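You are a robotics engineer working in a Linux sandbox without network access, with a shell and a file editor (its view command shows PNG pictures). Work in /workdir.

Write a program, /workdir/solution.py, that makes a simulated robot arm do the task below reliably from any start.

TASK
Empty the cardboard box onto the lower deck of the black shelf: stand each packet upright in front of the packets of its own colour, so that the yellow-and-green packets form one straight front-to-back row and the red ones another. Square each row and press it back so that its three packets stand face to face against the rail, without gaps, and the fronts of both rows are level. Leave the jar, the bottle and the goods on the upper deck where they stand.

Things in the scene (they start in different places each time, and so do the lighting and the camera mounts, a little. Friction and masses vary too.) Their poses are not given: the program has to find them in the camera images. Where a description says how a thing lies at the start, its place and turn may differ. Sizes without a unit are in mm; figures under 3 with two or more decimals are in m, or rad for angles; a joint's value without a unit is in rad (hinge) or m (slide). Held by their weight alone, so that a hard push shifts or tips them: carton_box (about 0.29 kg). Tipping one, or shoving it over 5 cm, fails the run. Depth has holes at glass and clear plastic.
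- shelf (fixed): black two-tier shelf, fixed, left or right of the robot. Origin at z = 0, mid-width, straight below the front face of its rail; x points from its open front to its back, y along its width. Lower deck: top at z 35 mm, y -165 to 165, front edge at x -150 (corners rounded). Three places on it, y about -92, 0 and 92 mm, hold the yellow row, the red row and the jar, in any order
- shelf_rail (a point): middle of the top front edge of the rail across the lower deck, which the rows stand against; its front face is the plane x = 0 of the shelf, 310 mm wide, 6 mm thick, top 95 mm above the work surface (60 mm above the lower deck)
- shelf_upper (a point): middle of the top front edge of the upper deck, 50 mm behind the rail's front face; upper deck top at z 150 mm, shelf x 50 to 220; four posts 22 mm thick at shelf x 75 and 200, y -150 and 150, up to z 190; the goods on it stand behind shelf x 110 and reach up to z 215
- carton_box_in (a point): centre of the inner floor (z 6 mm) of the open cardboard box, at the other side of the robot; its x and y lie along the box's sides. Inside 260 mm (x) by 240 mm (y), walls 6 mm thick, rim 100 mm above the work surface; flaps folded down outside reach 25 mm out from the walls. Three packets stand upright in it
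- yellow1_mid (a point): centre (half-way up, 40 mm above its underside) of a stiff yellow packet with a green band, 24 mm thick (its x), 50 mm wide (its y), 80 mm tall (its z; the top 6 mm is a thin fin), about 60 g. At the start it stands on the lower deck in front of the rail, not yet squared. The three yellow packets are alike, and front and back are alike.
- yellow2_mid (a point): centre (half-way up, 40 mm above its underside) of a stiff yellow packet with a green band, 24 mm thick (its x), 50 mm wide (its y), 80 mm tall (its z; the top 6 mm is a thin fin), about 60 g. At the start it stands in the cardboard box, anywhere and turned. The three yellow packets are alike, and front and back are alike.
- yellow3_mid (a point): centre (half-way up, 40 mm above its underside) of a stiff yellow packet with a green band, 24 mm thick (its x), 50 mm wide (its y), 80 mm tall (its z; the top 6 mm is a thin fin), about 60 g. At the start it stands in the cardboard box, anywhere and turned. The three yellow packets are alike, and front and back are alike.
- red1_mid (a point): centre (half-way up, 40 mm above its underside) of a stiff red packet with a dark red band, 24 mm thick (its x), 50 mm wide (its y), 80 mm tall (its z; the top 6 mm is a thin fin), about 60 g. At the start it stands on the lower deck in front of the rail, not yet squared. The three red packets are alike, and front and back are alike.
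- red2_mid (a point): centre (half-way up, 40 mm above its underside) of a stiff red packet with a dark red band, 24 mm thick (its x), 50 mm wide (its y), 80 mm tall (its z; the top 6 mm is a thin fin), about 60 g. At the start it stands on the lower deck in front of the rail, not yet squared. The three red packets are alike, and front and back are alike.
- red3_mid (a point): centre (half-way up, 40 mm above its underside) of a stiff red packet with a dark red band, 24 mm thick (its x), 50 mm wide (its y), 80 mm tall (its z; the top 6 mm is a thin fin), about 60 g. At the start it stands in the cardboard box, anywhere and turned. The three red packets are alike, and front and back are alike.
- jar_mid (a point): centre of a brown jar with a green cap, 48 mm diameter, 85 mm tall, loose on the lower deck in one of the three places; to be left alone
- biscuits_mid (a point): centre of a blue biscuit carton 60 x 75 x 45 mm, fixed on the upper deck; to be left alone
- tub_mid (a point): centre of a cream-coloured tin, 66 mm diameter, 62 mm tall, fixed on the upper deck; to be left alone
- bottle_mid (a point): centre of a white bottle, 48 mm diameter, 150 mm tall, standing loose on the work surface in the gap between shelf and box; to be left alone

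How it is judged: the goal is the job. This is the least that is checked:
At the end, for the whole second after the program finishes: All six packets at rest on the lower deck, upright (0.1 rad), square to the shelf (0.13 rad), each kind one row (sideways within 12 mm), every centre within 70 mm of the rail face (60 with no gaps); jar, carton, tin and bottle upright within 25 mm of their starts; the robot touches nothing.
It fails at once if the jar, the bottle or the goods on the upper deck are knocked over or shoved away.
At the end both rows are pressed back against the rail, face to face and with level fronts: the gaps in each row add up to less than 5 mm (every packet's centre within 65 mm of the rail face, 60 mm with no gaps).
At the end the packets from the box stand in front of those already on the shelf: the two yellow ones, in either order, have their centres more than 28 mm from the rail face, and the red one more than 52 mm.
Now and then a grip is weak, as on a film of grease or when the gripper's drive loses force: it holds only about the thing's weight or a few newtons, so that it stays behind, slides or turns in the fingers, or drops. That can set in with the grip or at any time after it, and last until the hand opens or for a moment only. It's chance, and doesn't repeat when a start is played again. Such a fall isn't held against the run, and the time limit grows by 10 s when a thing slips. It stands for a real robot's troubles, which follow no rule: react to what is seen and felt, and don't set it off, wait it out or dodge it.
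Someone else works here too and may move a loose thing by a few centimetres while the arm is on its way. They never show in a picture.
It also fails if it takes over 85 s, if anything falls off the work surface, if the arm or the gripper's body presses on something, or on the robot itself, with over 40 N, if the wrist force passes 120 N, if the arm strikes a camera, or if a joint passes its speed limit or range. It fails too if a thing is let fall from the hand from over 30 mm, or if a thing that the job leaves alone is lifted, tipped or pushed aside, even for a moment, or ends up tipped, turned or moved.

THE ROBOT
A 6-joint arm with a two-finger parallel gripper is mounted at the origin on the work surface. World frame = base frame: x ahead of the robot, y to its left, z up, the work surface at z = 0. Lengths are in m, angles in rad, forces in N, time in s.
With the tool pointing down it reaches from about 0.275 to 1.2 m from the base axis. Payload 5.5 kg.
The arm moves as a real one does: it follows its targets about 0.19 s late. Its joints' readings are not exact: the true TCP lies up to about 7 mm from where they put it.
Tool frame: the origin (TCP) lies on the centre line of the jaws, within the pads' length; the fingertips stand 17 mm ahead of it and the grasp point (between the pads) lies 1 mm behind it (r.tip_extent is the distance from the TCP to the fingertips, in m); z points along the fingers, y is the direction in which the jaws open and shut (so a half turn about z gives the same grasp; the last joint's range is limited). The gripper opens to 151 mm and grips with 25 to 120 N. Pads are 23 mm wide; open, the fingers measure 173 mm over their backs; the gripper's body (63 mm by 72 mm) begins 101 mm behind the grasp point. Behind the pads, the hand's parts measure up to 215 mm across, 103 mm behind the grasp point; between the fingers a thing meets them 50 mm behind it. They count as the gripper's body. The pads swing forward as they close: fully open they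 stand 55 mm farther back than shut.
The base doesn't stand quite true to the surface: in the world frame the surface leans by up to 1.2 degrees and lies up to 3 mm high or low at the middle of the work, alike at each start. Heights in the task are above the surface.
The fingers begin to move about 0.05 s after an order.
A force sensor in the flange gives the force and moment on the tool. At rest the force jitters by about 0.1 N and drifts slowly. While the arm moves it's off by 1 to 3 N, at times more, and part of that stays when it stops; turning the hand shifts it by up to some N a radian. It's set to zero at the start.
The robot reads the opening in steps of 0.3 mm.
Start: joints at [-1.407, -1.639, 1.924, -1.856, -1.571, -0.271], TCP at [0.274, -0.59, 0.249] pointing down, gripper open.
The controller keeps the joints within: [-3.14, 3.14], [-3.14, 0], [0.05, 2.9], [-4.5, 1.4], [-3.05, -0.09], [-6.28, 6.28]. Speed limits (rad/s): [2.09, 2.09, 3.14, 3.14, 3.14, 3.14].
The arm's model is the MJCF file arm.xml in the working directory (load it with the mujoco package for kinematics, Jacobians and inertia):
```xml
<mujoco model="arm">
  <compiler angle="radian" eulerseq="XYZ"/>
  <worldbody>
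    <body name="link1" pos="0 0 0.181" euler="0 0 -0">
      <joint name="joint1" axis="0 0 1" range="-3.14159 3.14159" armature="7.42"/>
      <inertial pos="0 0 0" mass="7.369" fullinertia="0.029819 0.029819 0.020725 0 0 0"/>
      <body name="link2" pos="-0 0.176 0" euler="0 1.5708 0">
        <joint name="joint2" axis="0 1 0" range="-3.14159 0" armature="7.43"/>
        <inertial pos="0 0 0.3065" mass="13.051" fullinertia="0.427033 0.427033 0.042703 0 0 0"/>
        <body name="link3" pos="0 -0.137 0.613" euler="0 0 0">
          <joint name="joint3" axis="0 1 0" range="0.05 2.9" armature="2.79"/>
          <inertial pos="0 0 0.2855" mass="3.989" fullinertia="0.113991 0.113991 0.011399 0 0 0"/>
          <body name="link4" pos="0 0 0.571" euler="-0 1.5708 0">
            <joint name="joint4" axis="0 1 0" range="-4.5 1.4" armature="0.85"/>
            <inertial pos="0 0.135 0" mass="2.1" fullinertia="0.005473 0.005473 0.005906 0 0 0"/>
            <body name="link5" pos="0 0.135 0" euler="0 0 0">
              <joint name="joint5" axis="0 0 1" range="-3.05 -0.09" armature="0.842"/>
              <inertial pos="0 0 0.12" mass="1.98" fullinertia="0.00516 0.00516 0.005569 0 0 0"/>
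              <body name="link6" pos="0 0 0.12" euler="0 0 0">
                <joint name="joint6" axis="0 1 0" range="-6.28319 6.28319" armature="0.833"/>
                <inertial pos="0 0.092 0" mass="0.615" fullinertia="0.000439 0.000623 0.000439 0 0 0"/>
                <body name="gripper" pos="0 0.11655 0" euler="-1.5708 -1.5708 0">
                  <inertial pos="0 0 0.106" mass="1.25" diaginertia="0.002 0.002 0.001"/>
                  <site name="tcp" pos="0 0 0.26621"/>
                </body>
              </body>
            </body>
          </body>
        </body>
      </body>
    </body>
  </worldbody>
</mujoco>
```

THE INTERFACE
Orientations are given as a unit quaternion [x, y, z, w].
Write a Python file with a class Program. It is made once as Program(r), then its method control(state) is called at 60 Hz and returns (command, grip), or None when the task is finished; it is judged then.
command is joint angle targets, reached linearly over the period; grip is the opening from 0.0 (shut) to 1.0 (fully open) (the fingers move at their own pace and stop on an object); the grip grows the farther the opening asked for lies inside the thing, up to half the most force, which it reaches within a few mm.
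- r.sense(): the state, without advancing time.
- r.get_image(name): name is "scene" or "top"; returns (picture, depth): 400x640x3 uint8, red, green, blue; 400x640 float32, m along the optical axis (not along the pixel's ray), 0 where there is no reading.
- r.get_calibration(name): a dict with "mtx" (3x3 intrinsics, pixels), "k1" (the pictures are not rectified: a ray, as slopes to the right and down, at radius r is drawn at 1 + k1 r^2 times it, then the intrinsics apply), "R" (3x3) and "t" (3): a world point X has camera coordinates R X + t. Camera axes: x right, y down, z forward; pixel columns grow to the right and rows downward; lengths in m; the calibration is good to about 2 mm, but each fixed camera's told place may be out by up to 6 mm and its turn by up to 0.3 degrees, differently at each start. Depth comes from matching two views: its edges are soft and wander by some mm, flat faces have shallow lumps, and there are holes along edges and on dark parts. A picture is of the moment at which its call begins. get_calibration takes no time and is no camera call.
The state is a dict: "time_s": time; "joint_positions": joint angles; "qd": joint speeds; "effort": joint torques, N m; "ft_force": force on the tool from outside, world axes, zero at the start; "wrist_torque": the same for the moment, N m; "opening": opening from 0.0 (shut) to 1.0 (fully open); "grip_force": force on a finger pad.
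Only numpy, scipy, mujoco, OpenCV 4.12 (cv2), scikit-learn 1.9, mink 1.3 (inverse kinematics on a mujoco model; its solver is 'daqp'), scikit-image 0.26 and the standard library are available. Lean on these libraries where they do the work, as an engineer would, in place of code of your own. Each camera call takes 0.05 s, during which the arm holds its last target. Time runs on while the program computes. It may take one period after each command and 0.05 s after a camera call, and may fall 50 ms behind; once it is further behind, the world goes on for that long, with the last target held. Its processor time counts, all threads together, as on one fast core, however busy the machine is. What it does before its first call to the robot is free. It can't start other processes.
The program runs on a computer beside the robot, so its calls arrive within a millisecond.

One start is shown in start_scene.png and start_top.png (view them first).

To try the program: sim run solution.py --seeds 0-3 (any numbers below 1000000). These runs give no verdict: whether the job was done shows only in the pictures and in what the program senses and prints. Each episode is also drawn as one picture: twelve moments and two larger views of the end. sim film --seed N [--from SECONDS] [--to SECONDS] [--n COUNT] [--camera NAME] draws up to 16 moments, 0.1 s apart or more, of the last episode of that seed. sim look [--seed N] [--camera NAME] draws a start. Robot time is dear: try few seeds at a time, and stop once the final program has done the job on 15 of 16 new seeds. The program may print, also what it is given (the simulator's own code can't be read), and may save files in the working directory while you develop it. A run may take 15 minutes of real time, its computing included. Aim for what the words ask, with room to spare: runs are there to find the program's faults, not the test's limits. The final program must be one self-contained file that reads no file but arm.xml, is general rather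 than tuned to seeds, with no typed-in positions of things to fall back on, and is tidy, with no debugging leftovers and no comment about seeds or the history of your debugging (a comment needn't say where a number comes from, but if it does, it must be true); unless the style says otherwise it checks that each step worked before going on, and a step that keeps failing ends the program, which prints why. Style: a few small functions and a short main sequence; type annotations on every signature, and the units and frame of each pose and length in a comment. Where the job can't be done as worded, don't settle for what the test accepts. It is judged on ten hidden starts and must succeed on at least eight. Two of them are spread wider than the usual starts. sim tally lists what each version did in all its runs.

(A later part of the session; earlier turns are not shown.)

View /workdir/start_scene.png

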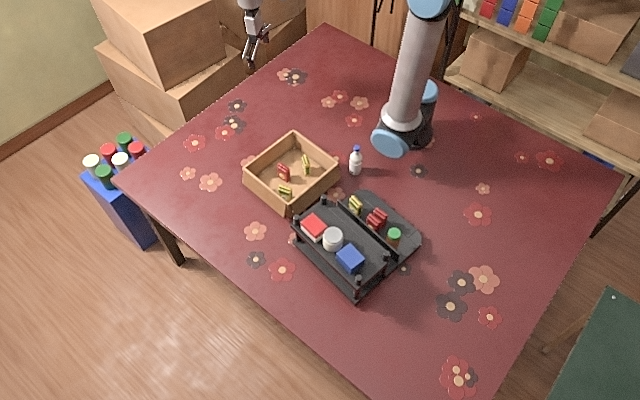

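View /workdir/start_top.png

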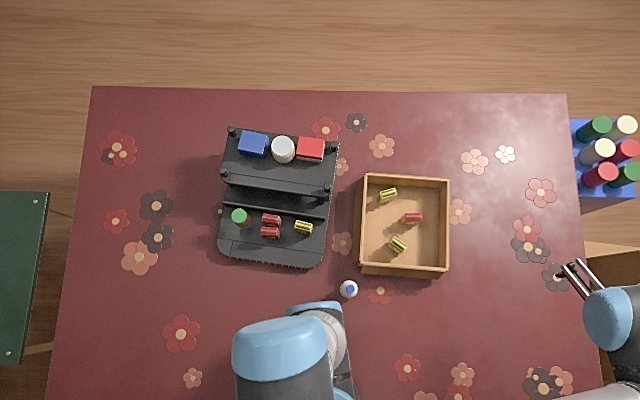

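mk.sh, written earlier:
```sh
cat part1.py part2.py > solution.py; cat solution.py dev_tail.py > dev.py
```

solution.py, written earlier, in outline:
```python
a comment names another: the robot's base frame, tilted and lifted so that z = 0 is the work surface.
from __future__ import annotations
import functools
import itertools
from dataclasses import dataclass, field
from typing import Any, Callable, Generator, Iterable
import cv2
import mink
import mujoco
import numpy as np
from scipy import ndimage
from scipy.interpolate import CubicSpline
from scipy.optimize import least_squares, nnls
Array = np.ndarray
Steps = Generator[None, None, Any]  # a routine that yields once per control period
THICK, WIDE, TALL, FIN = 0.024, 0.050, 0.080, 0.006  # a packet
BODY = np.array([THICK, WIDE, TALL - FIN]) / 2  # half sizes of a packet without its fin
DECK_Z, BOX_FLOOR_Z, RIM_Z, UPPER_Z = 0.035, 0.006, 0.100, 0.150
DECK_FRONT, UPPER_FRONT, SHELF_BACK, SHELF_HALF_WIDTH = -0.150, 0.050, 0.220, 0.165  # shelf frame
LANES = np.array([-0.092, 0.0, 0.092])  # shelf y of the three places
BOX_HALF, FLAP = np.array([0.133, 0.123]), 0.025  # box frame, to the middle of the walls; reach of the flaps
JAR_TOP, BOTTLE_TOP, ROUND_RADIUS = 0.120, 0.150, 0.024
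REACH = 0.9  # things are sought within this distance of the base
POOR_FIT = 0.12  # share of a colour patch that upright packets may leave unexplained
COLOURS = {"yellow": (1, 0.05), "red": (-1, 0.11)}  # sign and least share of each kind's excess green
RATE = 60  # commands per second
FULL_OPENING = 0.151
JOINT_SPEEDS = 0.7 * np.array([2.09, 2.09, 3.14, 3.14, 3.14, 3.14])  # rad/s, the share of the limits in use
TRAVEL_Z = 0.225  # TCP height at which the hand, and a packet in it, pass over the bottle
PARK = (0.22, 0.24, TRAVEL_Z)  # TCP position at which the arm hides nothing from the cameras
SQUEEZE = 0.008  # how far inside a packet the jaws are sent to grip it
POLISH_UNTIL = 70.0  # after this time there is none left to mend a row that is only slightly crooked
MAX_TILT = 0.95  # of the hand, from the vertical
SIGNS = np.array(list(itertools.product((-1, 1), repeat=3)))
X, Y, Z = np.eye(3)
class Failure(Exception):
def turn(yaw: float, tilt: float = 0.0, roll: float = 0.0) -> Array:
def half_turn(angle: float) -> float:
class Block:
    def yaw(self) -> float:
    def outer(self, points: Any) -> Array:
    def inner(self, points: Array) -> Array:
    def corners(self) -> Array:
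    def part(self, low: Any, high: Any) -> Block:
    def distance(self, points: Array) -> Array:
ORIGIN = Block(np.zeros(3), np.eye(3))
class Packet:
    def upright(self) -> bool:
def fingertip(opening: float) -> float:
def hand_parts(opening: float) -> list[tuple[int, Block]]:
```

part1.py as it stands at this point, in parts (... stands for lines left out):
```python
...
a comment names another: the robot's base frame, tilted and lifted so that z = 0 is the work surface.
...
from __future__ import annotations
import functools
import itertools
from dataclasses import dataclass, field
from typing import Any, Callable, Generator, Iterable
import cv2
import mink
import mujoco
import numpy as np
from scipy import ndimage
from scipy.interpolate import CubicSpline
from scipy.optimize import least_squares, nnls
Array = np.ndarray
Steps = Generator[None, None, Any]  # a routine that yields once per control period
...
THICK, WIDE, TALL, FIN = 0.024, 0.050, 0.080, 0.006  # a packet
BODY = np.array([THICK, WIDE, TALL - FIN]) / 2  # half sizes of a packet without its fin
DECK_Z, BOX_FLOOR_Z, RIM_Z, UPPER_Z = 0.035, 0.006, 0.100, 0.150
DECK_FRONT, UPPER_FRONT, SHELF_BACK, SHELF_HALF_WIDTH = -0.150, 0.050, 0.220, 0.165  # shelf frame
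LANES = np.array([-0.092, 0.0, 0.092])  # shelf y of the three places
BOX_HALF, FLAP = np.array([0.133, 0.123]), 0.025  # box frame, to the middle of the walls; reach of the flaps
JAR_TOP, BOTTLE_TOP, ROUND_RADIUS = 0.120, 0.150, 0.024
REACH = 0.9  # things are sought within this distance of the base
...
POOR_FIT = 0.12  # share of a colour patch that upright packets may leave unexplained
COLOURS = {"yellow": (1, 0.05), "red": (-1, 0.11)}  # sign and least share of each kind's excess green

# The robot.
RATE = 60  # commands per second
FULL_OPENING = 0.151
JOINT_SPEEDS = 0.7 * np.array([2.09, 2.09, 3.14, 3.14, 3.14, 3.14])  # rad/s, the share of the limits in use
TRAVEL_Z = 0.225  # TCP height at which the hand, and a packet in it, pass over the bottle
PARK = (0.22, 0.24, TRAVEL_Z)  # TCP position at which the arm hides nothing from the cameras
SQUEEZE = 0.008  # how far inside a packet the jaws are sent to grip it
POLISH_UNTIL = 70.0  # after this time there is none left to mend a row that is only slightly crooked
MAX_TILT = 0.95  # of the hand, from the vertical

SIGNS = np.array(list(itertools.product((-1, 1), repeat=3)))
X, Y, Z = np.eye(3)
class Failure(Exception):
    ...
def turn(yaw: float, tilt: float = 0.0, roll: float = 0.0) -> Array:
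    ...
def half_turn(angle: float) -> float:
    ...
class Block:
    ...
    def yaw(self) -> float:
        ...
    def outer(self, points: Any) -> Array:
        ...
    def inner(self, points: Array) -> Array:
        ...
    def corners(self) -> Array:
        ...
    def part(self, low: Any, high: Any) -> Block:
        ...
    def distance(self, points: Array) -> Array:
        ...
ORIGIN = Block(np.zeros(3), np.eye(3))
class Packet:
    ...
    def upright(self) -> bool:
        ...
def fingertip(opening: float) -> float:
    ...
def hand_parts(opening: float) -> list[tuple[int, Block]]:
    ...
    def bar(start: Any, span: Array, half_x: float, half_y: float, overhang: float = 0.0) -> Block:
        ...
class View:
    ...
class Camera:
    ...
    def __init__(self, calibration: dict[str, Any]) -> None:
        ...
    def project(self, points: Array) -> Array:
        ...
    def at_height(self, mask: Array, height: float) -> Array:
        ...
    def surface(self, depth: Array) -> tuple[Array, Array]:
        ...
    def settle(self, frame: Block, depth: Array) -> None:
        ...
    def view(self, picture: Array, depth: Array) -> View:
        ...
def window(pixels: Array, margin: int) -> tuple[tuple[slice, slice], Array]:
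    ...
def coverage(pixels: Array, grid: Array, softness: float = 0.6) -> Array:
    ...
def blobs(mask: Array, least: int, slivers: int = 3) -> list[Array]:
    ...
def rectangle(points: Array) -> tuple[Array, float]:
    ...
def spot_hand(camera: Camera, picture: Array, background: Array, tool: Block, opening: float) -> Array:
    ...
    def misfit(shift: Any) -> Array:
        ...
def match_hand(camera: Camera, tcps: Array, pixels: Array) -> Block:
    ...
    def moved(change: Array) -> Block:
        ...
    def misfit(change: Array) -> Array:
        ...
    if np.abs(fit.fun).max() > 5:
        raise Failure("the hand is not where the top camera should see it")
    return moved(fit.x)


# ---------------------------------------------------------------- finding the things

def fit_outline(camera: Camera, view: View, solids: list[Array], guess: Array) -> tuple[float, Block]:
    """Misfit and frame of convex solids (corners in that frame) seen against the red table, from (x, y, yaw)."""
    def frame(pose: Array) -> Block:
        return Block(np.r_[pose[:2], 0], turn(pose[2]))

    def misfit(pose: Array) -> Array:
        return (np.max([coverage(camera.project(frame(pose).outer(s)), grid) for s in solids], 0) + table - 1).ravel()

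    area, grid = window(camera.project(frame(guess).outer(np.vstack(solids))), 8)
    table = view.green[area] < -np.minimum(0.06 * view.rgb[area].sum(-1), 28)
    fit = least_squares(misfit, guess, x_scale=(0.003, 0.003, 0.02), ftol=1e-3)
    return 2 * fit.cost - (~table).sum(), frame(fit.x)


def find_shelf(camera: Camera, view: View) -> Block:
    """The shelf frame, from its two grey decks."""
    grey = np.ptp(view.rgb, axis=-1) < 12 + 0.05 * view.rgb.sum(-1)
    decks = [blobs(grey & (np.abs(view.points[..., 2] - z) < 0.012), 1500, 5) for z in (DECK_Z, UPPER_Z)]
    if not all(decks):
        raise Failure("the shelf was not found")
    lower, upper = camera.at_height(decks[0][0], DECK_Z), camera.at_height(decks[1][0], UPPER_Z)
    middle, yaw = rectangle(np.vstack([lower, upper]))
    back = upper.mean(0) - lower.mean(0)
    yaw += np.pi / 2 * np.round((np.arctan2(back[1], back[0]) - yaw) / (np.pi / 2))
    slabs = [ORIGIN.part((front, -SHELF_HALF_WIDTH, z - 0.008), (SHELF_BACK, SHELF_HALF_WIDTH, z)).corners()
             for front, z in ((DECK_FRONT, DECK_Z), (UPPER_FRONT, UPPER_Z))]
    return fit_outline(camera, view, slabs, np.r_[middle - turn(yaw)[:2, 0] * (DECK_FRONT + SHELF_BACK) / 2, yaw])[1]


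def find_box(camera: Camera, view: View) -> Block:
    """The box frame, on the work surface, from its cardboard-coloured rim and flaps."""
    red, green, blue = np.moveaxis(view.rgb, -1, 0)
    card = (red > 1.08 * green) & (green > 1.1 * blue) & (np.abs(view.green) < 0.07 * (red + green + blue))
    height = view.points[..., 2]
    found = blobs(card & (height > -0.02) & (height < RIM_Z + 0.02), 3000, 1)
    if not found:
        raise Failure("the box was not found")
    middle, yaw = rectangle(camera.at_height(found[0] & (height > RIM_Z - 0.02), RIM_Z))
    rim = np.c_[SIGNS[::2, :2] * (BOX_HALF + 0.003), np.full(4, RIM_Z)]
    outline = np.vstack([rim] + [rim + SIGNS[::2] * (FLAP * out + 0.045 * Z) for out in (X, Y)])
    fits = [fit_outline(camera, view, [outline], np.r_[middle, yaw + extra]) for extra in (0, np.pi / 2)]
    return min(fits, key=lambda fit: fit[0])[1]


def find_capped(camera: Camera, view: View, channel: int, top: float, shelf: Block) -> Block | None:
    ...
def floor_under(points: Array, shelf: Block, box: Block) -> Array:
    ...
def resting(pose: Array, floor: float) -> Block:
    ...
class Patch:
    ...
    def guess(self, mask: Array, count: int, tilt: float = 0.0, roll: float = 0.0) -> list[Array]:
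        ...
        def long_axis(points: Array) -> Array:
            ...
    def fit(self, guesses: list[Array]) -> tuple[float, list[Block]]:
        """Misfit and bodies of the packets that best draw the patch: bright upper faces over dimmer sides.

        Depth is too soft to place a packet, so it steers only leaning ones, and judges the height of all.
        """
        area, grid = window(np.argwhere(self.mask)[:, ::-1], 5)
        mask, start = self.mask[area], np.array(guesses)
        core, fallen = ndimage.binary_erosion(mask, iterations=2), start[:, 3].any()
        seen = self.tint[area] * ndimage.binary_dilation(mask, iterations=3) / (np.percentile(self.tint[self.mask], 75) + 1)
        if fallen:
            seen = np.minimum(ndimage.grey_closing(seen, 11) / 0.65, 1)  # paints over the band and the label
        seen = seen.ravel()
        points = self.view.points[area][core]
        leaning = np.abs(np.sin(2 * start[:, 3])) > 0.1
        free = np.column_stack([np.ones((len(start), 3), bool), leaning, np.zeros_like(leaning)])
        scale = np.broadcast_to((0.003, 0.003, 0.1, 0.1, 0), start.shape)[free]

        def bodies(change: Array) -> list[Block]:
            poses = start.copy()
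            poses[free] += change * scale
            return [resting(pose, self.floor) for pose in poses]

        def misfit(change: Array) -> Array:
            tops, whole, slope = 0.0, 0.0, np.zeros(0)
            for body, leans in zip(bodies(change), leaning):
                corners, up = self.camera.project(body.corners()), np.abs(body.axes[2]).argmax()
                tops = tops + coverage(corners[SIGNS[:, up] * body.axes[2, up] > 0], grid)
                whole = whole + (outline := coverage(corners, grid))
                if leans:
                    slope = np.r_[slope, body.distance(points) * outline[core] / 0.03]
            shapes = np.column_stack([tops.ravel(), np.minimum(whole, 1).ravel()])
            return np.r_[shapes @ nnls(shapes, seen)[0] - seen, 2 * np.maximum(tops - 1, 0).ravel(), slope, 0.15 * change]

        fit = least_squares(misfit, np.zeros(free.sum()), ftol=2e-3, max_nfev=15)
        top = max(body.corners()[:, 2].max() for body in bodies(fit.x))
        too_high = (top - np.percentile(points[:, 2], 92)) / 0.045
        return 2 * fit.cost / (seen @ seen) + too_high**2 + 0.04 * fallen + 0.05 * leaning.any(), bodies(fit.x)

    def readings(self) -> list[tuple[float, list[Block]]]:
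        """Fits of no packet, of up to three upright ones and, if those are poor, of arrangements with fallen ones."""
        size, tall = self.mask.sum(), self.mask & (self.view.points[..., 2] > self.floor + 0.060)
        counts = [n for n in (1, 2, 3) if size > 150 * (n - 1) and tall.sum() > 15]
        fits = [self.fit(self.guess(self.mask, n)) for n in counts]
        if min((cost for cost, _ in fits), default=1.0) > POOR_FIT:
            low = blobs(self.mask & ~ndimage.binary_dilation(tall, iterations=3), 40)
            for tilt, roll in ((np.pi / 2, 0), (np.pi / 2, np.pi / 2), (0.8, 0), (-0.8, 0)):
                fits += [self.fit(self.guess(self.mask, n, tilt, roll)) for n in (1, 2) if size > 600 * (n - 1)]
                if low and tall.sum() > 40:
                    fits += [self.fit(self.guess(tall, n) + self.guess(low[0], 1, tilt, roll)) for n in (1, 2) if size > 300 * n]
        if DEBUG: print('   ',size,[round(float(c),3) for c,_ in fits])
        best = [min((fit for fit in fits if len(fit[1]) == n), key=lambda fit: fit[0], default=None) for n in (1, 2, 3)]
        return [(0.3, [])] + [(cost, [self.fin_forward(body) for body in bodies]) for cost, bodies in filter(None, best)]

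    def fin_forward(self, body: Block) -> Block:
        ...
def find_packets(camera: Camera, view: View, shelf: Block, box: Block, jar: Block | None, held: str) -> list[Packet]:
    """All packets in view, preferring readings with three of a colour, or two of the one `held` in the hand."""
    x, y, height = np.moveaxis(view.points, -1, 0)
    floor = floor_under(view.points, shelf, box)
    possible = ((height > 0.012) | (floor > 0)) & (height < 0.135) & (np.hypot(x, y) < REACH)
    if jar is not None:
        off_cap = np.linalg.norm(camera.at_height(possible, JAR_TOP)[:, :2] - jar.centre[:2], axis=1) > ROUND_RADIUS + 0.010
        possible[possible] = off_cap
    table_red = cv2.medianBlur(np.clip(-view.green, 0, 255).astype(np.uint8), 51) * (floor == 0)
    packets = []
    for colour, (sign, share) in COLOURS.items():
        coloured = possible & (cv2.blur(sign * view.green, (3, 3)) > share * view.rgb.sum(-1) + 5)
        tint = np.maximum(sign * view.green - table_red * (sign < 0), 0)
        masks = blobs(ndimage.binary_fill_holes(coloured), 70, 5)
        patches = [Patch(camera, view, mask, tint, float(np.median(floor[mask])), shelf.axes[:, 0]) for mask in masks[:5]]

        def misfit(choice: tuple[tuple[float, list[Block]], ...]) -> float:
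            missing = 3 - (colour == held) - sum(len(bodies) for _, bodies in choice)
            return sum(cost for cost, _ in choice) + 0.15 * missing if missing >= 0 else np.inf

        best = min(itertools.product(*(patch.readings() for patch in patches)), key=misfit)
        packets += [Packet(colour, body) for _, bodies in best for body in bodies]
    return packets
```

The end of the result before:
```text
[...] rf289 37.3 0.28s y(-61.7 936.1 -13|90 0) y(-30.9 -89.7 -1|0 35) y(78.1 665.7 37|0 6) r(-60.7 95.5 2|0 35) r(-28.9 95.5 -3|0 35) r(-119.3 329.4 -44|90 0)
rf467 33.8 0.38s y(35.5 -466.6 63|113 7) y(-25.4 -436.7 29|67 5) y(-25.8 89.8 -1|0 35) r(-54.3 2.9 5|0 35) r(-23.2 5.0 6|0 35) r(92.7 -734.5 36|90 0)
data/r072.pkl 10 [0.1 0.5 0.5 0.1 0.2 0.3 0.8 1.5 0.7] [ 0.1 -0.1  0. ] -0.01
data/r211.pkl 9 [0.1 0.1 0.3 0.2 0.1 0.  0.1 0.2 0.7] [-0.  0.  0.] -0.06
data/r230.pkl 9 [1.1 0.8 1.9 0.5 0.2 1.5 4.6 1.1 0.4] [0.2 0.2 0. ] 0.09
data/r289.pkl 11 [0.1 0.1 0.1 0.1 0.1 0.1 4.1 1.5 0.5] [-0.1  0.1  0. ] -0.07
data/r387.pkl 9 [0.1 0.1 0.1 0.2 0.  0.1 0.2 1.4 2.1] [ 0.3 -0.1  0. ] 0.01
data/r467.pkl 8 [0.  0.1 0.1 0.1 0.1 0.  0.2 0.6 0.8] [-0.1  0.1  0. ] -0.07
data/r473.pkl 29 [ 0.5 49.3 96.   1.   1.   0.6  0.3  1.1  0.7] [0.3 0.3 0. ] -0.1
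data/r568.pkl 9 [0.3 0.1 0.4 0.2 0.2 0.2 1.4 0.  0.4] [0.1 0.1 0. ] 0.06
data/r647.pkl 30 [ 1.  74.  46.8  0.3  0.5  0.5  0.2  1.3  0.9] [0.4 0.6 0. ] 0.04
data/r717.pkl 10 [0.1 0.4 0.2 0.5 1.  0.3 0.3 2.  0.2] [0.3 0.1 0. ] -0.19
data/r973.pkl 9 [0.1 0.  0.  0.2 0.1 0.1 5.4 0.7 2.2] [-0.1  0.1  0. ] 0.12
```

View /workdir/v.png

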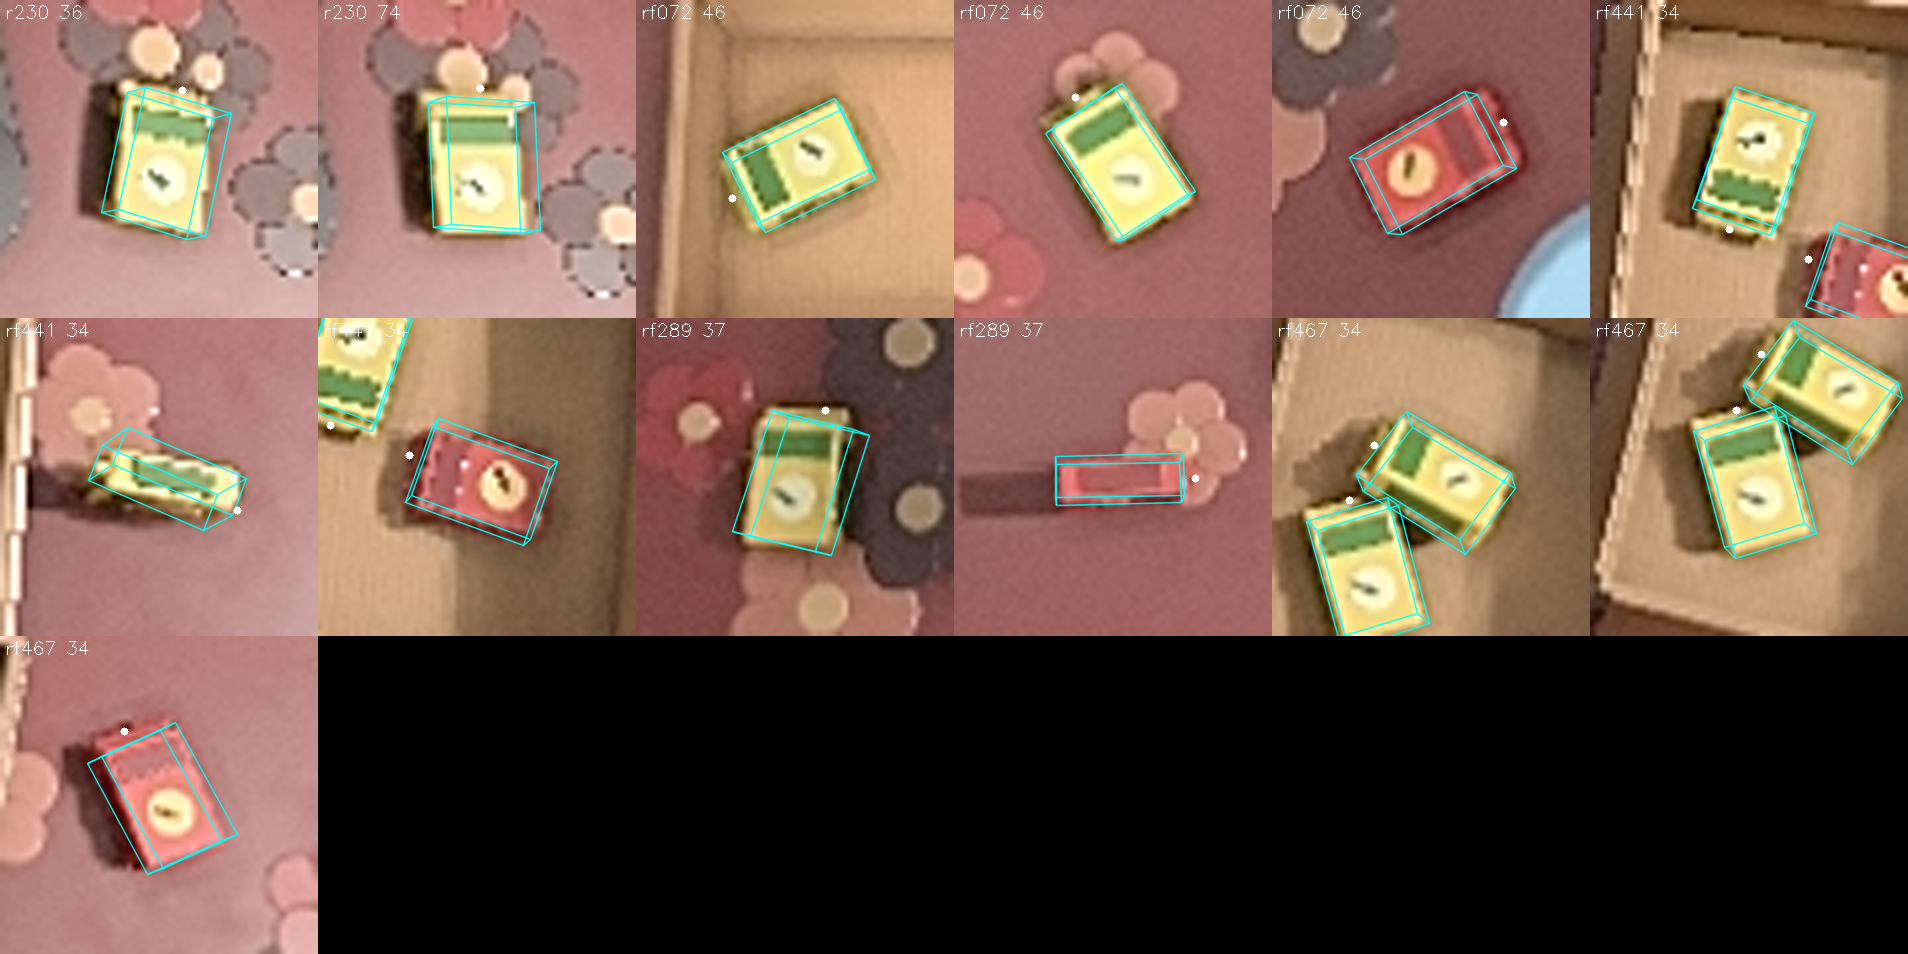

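```bash
cd /workdir; python - <<'E'
s=open('part1.py').read()
s=s.replace('''    table_red = cv2.medianBlur(np.clip(-view.green, 0, 255).astype(np.uint8), 51) * (floor == 0)
''','''    over_table = {"yellow": view.rgb[..., 1] - view.rgb[..., 2],  # tints in which the red table itself is zero
                  "red": -view.green - cv2.medianBlur(np.clip(-view.green, 0, 255).astype(np.uint8), 51)}
''').replace('''        tint = np.maximum(sign * view.green - table_red * (sign < 0), 0)
        masks = blobs(ndimage.binary_fill_holes(coloured), 70, 5)
        patches = [Patch(camera, view, mask, tint, float(np.median(floor[mask])), shelf.axes[:, 0]) for mask in masks[:5]]
''','''        patches = []
        for mask in blobs(ndimage.binary_fill_holes(coloured), 70, 5)[:5]:
            level = float(np.percentile(floor[mask], 50, method="nearest"))
            tint = np.maximum(sign * view.green if level else over_table[colour], 0)
            patches.append(Patch(camera, view, mask, tint, level, shelf.axes[:, 0]))
''')
open('part1.py','w').write(s)
E
sh mk.sh; export OMP_NUM_THREADS=1; python tf.py r230:2,3,5 rf072:-1 rf441:-1 rf289:-1 rf467:-1; cat > tb.py <<'E'
import pickle,glob,solution
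from solution import *
np.set_printoptions(precision=1,suppress=True)
fo=solution.fit_outline
def f2(*a):
    r=fo(*a);print('   %.0f %s %.1f'%(r[0],r[1].centre[:2]*1e3,np.degrees(r[1].yaw)),end='');return r
solution.fit_outline=f2;T=[]
for f in ('230','289','973','072','467','568'):
    d=pickle.load(open(f'data/r{f}.pkl','rb'));d['pics']=[(t,n,g,(i,p/np.float32(1e4) if p.dtype=='u2' else p)) for t,n,g,(i,p) in d['pics']]
    cam=Camera(d['cal']['top']);cam.settle(Block(*d['frames']['top']),d['pics'][0][3][1])
    for p in (d['pics'][0],[p for p in d['pics'] if p[1]=='top' and p[2]=='look'][0]):
        print(f,end='');bx=find_box(cam,cam.view(*p[3]));print()
    o=cam.project(bx.centre+.07*Z).astype(int)-75;a=cv2.resize(cv2.getRectSubPix(p[3][0][...,::-1].copy(),(150,150),tuple(o+74.5)),None,fx=4,fy=4,interpolation=2)
    c=((cam.project(bx.outer(np.c_[SIGNS[[0,2,6,4],:2]*BOX_HALF,[.1]*4]))-o+.5)*4).astype('i4');cv2.polylines(a,[c],True,(255,255,0),1,16);T.append(a)
cv2.imwrite('w.png',np.vstack([np.hstack(T[:3]),np.hstack(T[3:])]))
E
python tb.py
```

View /workdir/v.png

View /workdir/w.png

```text
    342 [0.365, 0.803, 0.638, 0.81]
    245 [0.032, 0.191]
    155 [0.043, 0.291]
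    486 [0.193, 0.027, 0.105]
    134 [0.038]
r230 35.6 0.26s y(-104.5 -246.4 -20|90 0) y(-23.2 5.6 -10|0 35) y(-43.5 583.7 21|0 6) r(-59.6 -87.0 1|0 35) r(-26.8 -91.3 -5|0 35) r(0.1 515.5 80|0 6)
    251 [0.034, 0.2]
    180 [0.042, 0.163]
    154 [0.04, 0.314]
    485 [0.192, 0.027, 0.105]
    134 [0.033]
r230 47.1 0.23s y(-23.2 5.7 -10|0 35) y(-103.0 -342.3 -23|0 0) y(-43.5 583.8 22|0 6) r(-59.6 -87.0 1|0 35) r(-26.8 -91.4 -6|0 35) r(-0.0 515.5 80|0 6)
    350 [0.333, 0.774, 0.528, 0.727]
    250 [0.034, 0.199]
    154 [0.041, 0.289]
    482 [0.192, 0.027, 0.106]
    134 [0.035]
r230 73.5 0.26s y(-92.7 -259.3 -10|90 0) y(-23.2 5.6 -10|0 35) y(-43.5 583.7 22|0 6) r(-59.6 -87.1 1|0 35) r(-26.9 -91.3 -5|0 35) r(-0.0 515.5 80|0 6)
    480 [0.22, 0.709, 0.581, 0.53]
    401 [0.33, 0.841, 0.652, 0.661]
    352 [0.053, 0.081, 0.226]
    461 [0.424, 0.049, 0.067]
    425 [0.248, 0.758, 0.785, 0.304]
rf072 46.4 0.33s y(81.9 441.6 -72|90 6) y(-51.2 -79.5 -9|0 35) y(-29.5 -91.8 -9|0 35) r(-59.9 0.0 3|0 35) r(-22.4 -3.4 -4|0 35) r(-165.9 660.6 -69|90 0)
    428 [0.262, 0.746, 0.313, 0.786]
    254 [0.048, 0.193]
    181 [0.603, 0.377, 0.389, 0.415]
    452 [0.309, 0.845, 0.591, 0.723]
    442 [0.356, 0.019, 0.071]
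rf441 34.5 0.29s y(85.4 -481.4 -18|90 6) y(-25.4 -1.2 -3|0 35) y(36.1 -756.5 -68|90 0) r(10.4 -556.9 71|90 6) r(-59.1 -92.3 3|0 35) r(-26.0 -91.8 7|0 35)
    356 [0.421, 0.853, 0.709, 0.898]
    250 [0.027, 0.17]
    214 [0.052, 0.096]
    447 [0.303, 0.017, 0.069]
    303 [0.575, 0.185, 0.46, 0.334]
rf289 37.3 0.27s y(-30.9 -89.7 -1|0 35) y(79.8 650.4 -47|0 6) y(64.7 670.0 -49|0 6) r(-60.7 95.5 2|0 35) r(-28.9 95.5 -3|0 35) r(-119.3 329.4 -44|90 0)
    945 [0.742, 0.319, 0.766, 0.421, 0.672, 0.262, 0.839, 0.256]
    272 [0.036, 0.173]
    477 [0.312, 0.024, 0.079]
    428 [0.302, 0.61, 0.495, 0.548]
rf467 33.8 0.39s y(35.5 -466.6 63|113 7) y(-25.4 -436.7 29|67 5) y(-25.8 89.8 -1|0 35) r(-54.3 2.9 5|0 35) r(-23.2 5.0 6|0 35) r(92.7 -734.5 36|90 0)
230   -7875 [446.2 199.1] 12.1   -7724 [446.5 199.2] 100.6
230   -8390 [441.6 199.1] 12.7   -7980 [442.4 197.9] 101.9
289   -8043 [553.7 313.9] -9.5   -8034 [552.8 309.5] 80.1
289   -7997 [553.7 313.8] -9.5   -8003 [553.2 309.8] 80.6
973   -8346 [455.  220.5] 9.8   -8121 [453.7 218. ] 99.7
973   -8401 [449.6 220.1] 10.2   -8135 [453.4 218.5] 100.4
072   -8137 [599.8 206.2] -1.9   -7528 [600.  204.3] 87.1
072   -8158 [599.  205.9] -2.6   -7507 [599.6 204.6] 85.7
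467   -7454 [ 519.9 -255.2] -9.2   -7258 [ 521.3 -254.7] 81.1
467   -7567 [ 520.  -255.2] -9.0   -7346 [ 520.7 -254.5] 81.7
568   -8424 [550.7 318.6] -11.0   -8263 [549.5 324.1] 78.4
568   -8605 [549.3 319.1] -10.9   -8356 [548.1 324.2] 77.9
```

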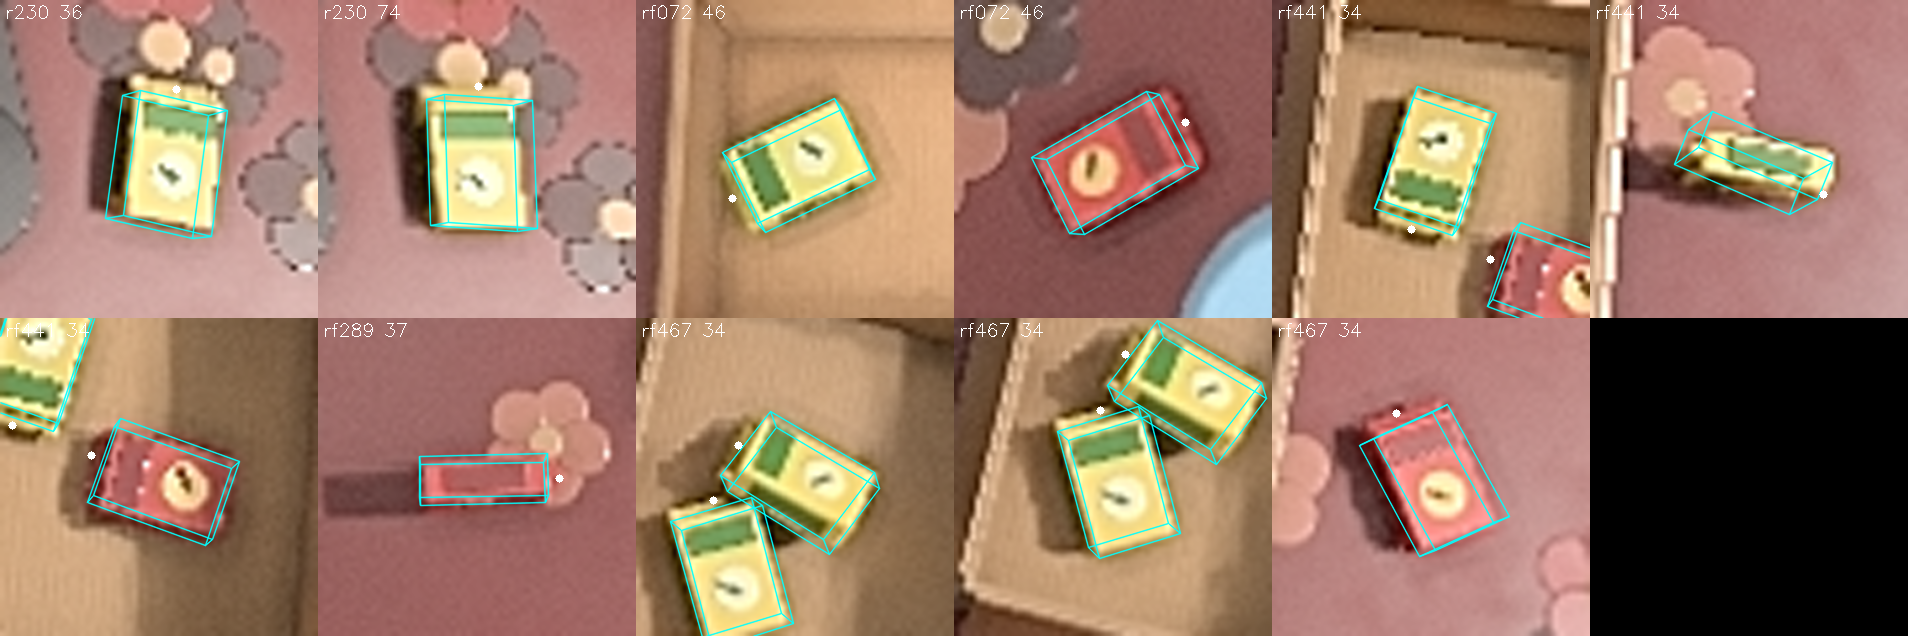

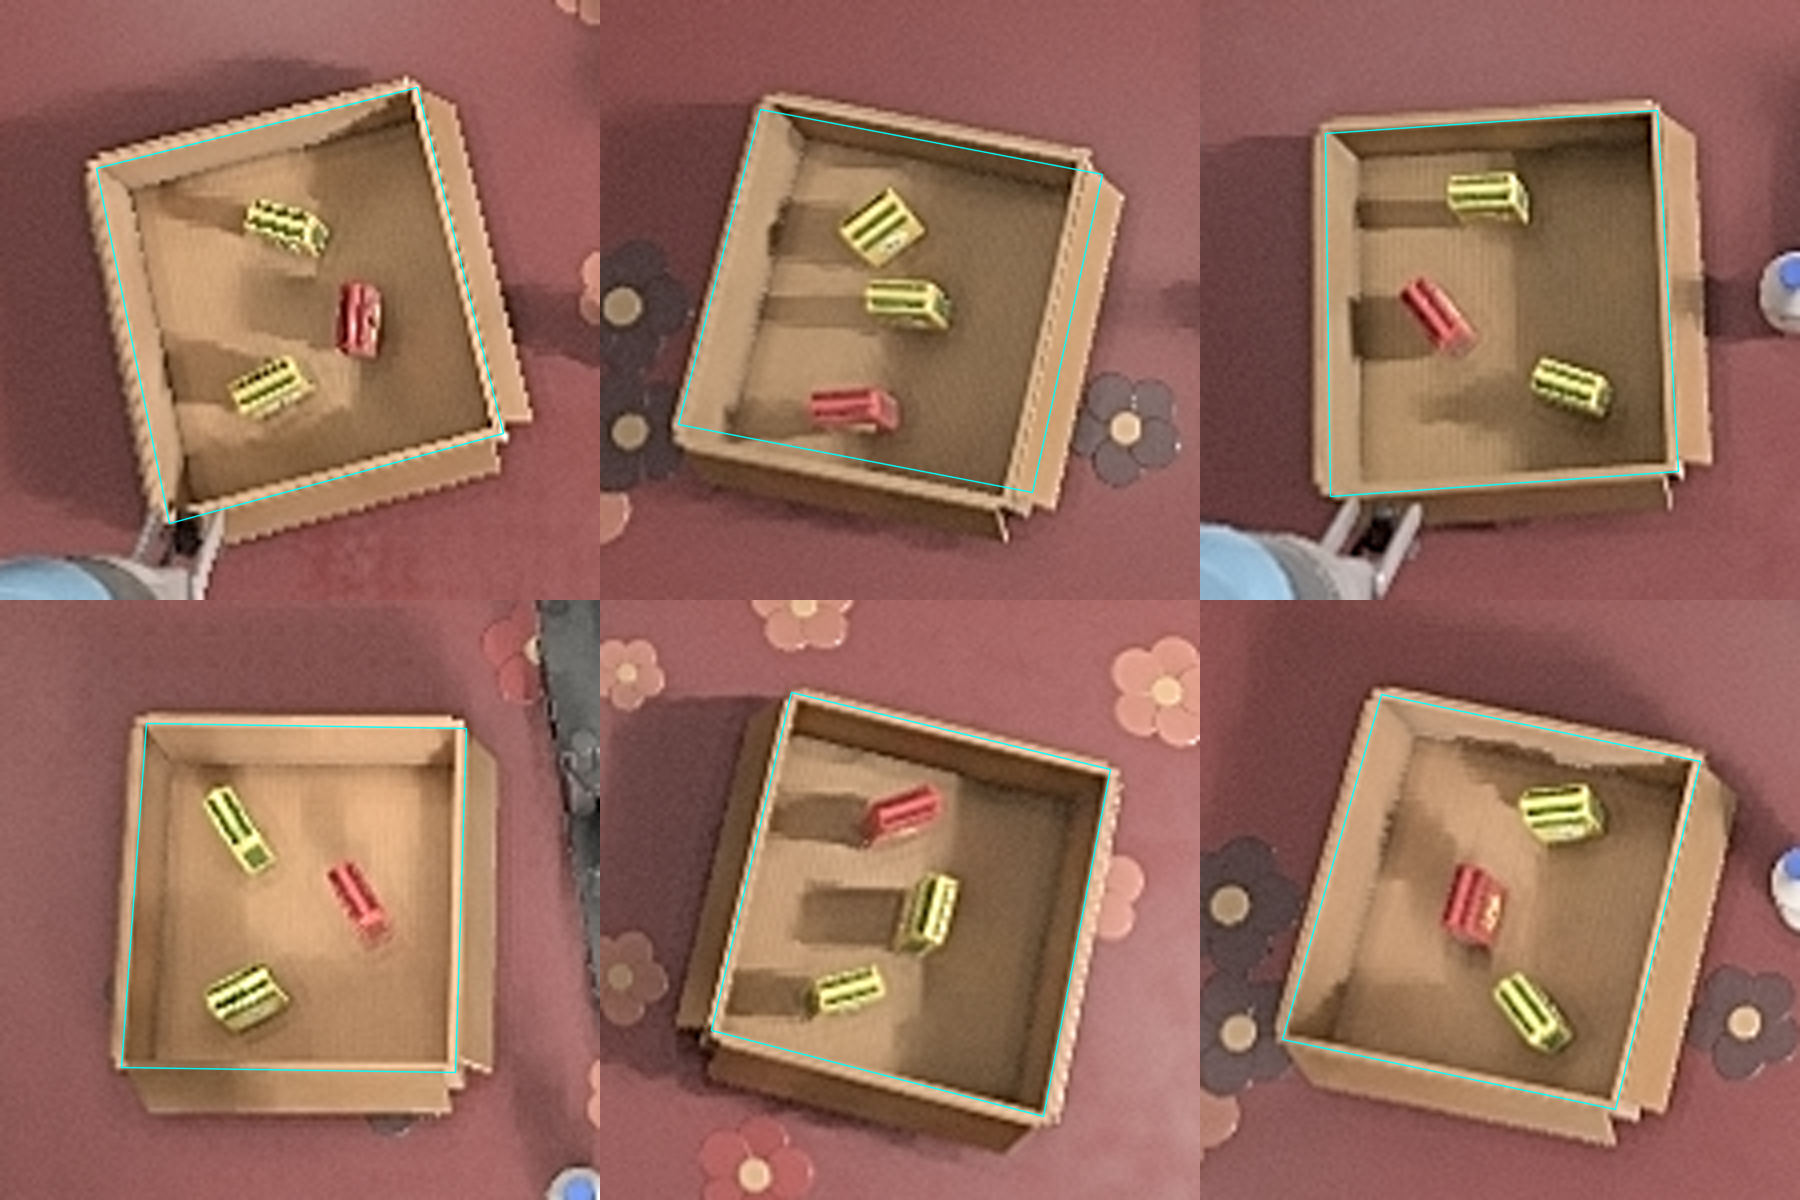

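```bash
cd /workdir; python - <<'E'
s=open('part1.py').read()
s=s.replace("return [(0.3, [])]","return [(0.002 * size, [])]").replace("11) / 0.65, 1)","11) / 0.85, 1)").replace("PARK = (0.22, 0.24,","PARK = (0.14, 0.30,")
s=s.replace('''def fit_outline(camera: Camera, view: View, solids: list[Array], guess: Array) -> tuple[float, Block]:
    """Misfit and frame of convex solids (corners in that frame) seen against the red table, from (x, y, yaw)."""''','''def fit_outline(camera: Camera, mask: Array, solids: list[Array], guess: Array) -> tuple[float, Block]:
    """Misfit and frame of convex solids (corners in that frame) that fill a mask, from a rough (x, y, yaw)."""''')
s=s.replace(" + table - 1).ravel()"," - mask[area]).ravel()").replace("    table = view.green[area] < -np.minimum(0.06 * view.rgb[area].sum(-1), 28)\n","").replace("(~table).sum()","mask[area].sum()")
s=s.replace("    return fit_outline(camera, view, slabs,","    not_table = view.green > -np.minimum(0.06 * view.rgb.sum(-1), 28)\n    return fit_outline(camera, not_table, slabs,")
s=s.replace("    fits = [fit_outline(camera, view, [outline]","    filled = ndimage.binary_fill_holes(found[0])\n    fits = [fit_outline(camera, filled, [outline]")
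s=s.replace("(BOX_HALF + 0.003), np.full","(BOX_HALF + 0.006), np.full").replace("FLAP * out + 0.045 * Z","(FLAP - 0.003) * out + 0.040 * Z")
open('part1.py','w').write(s)
E
sh mk.sh; export OMP_NUM_THREADS=1; python tf.py r230:2,3,5 rf072:-1 rf441:-1 rf289:-1 rf467:-1;python tb.py
```

View /workdir/w.png

```text
    342 [0.312, 0.756, 0.619, 0.852]
    245 [0.032, 0.191]
    155 [0.043, 0.291]
    486 [0.193, 0.027, 0.105]
    134 [0.038]
r230 35.6 0.26s y(-102.5 -248.9 -26|90 0) y(-23.2 5.6 -10|0 35) y(-43.5 583.7 21|0 6) r(-59.6 -87.0 1|0 35) r(-26.8 -91.3 -5|0 35) r(0.1 515.5 80|0 6)
    251 [0.034, 0.2]
    180 [0.042, 0.163]
    154 [0.04, 0.314]
    485 [0.192, 0.027, 0.105]
    134 [0.033]
r230 47.1 0.22s y(-23.2 5.7 -10|0 35) y(-103.0 -342.3 -23|0 0) y(-43.5 583.8 22|0 6) r(-59.6 -87.0 1|0 35) r(-26.8 -91.4 -6|0 35) r(-0.0 515.5 80|0 6)
    350 [0.288, 0.712, 0.519, 0.674]
    250 [0.034, 0.199]
    154 [0.041, 0.289]
    482 [0.192, 0.027, 0.106]
    134 [0.035]
r230 73.5 0.24s y(-92.0 -259.9 -9|90 0) y(-23.2 5.6 -10|0 35) y(-43.5 583.7 22|0 6) r(-59.6 -87.1 1|0 35) r(-26.9 -91.3 -5|0 35) r(-0.0 515.5 80|0 6)
    480 [0.163, 0.625, 0.534, 0.501]
    401 [0.267, 0.776, 0.606, 0.608]
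    352 [0.053, 0.081, 0.226]
    461 [0.424, 0.049, 0.067]
    425 [0.208, 0.709, 0.733, 0.265]
rf072 46.4 0.31s y(82.1 441.3 -73|90 6) y(-264.0 -46.6 25|90 0) y(-33.4 -92.2 -2|0 35) r(-59.9 0.0 3|0 35) r(-22.4 -3.4 -4|0 35) r(-166.2 660.5 -69|90 0)
    428 [0.195, 0.692, 0.25, 0.71]
    254 [0.048, 0.193]
    181 [0.605, 0.33, 0.386, 0.371]
    452 [0.227, 0.763, 0.535, 0.647]
    442 [0.356, 0.019, 0.071]
rf441 34.5 0.27s y(85.7 -481.6 -18|90 6) y(-25.4 -1.2 -3|0 35) y(36.3 -757.8 -69|90 0) r(10.6 -556.7 71|90 6) r(-59.1 -92.3 3|0 35) r(-26.0 -91.8 7|0 35)
    356 [0.373, 0.784, 0.687, 0.758]
    250 [0.027, 0.17]
    214 [0.052, 0.096]
    447 [0.303, 0.017, 0.069]
    303 [0.608, 0.143, 0.529, 0.377]
rf289 37.3 0.26s y(-64.2 940.6 -9|90 0) y(-30.9 -89.7 -1|0 35) y(78.1 665.7 37|0 6) r(-60.7 95.5 2|0 35) r(-28.9 95.5 -3|0 35) r(-119.6 329.3 -43|90 0)
    945 [0.701, 0.277, 0.725, 0.362, 0.638, 0.255, 0.802, 0.233]
    272 [0.036, 0.173]
    477 [0.312, 0.024, 0.079]
    428 [0.277, 0.56, 0.474, 0.528]
rf467 33.8 0.37s y(34.9 -466.2 63|114 7) y(-24.8 -437.0 28|68 5) y(-25.8 89.8 -1|0 35) r(-54.3 2.9 5|0 35) r(-23.2 5.0 6|0 35) r(92.0 -734.4 36|90 0)
230   -8618 [445.7 198.4] 12.1   -8375 [444.1 198.7] 101.4
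230   -8628 [443.5 197.8] 12.2   -8256 [442.5 197. ] 101.1
289   -8759 [553.1 312.7] -9.7   -8680 [551.4 311.2] 79.8
289   -8709 [553.3 312.6] -9.6   -8648 [551.9 311.5] 80.2
973   -8961 [453.7 219.2] 9.8   -8675 [451.8 217.4] 99.6
973   -8744 [454.7 219.4] 9.7   -8536 [452.8 218.1] 98.7
072   -8680 [598.5 205.4] -2.1   -8057 [598.8 203.9] 86.7
072   -8715 [598.  205.3] -2.5   -8035 [598.5 204.2] 85.0
467   -8336 [ 518.4 -254.5] -9.4   -8092 [ 519.8 -254.2] 81.4
467   -8488 [ 518.6 -254.6] -9.1   -8206 [ 518.6 -253.8] 81.3
568   -9091 [549.6 317.5] -11.2   -8913 [548.1 322.5] 78.3
568   -9267 [548.5 317.8] -10.9   -9018 [547. 323.] 77.9
```

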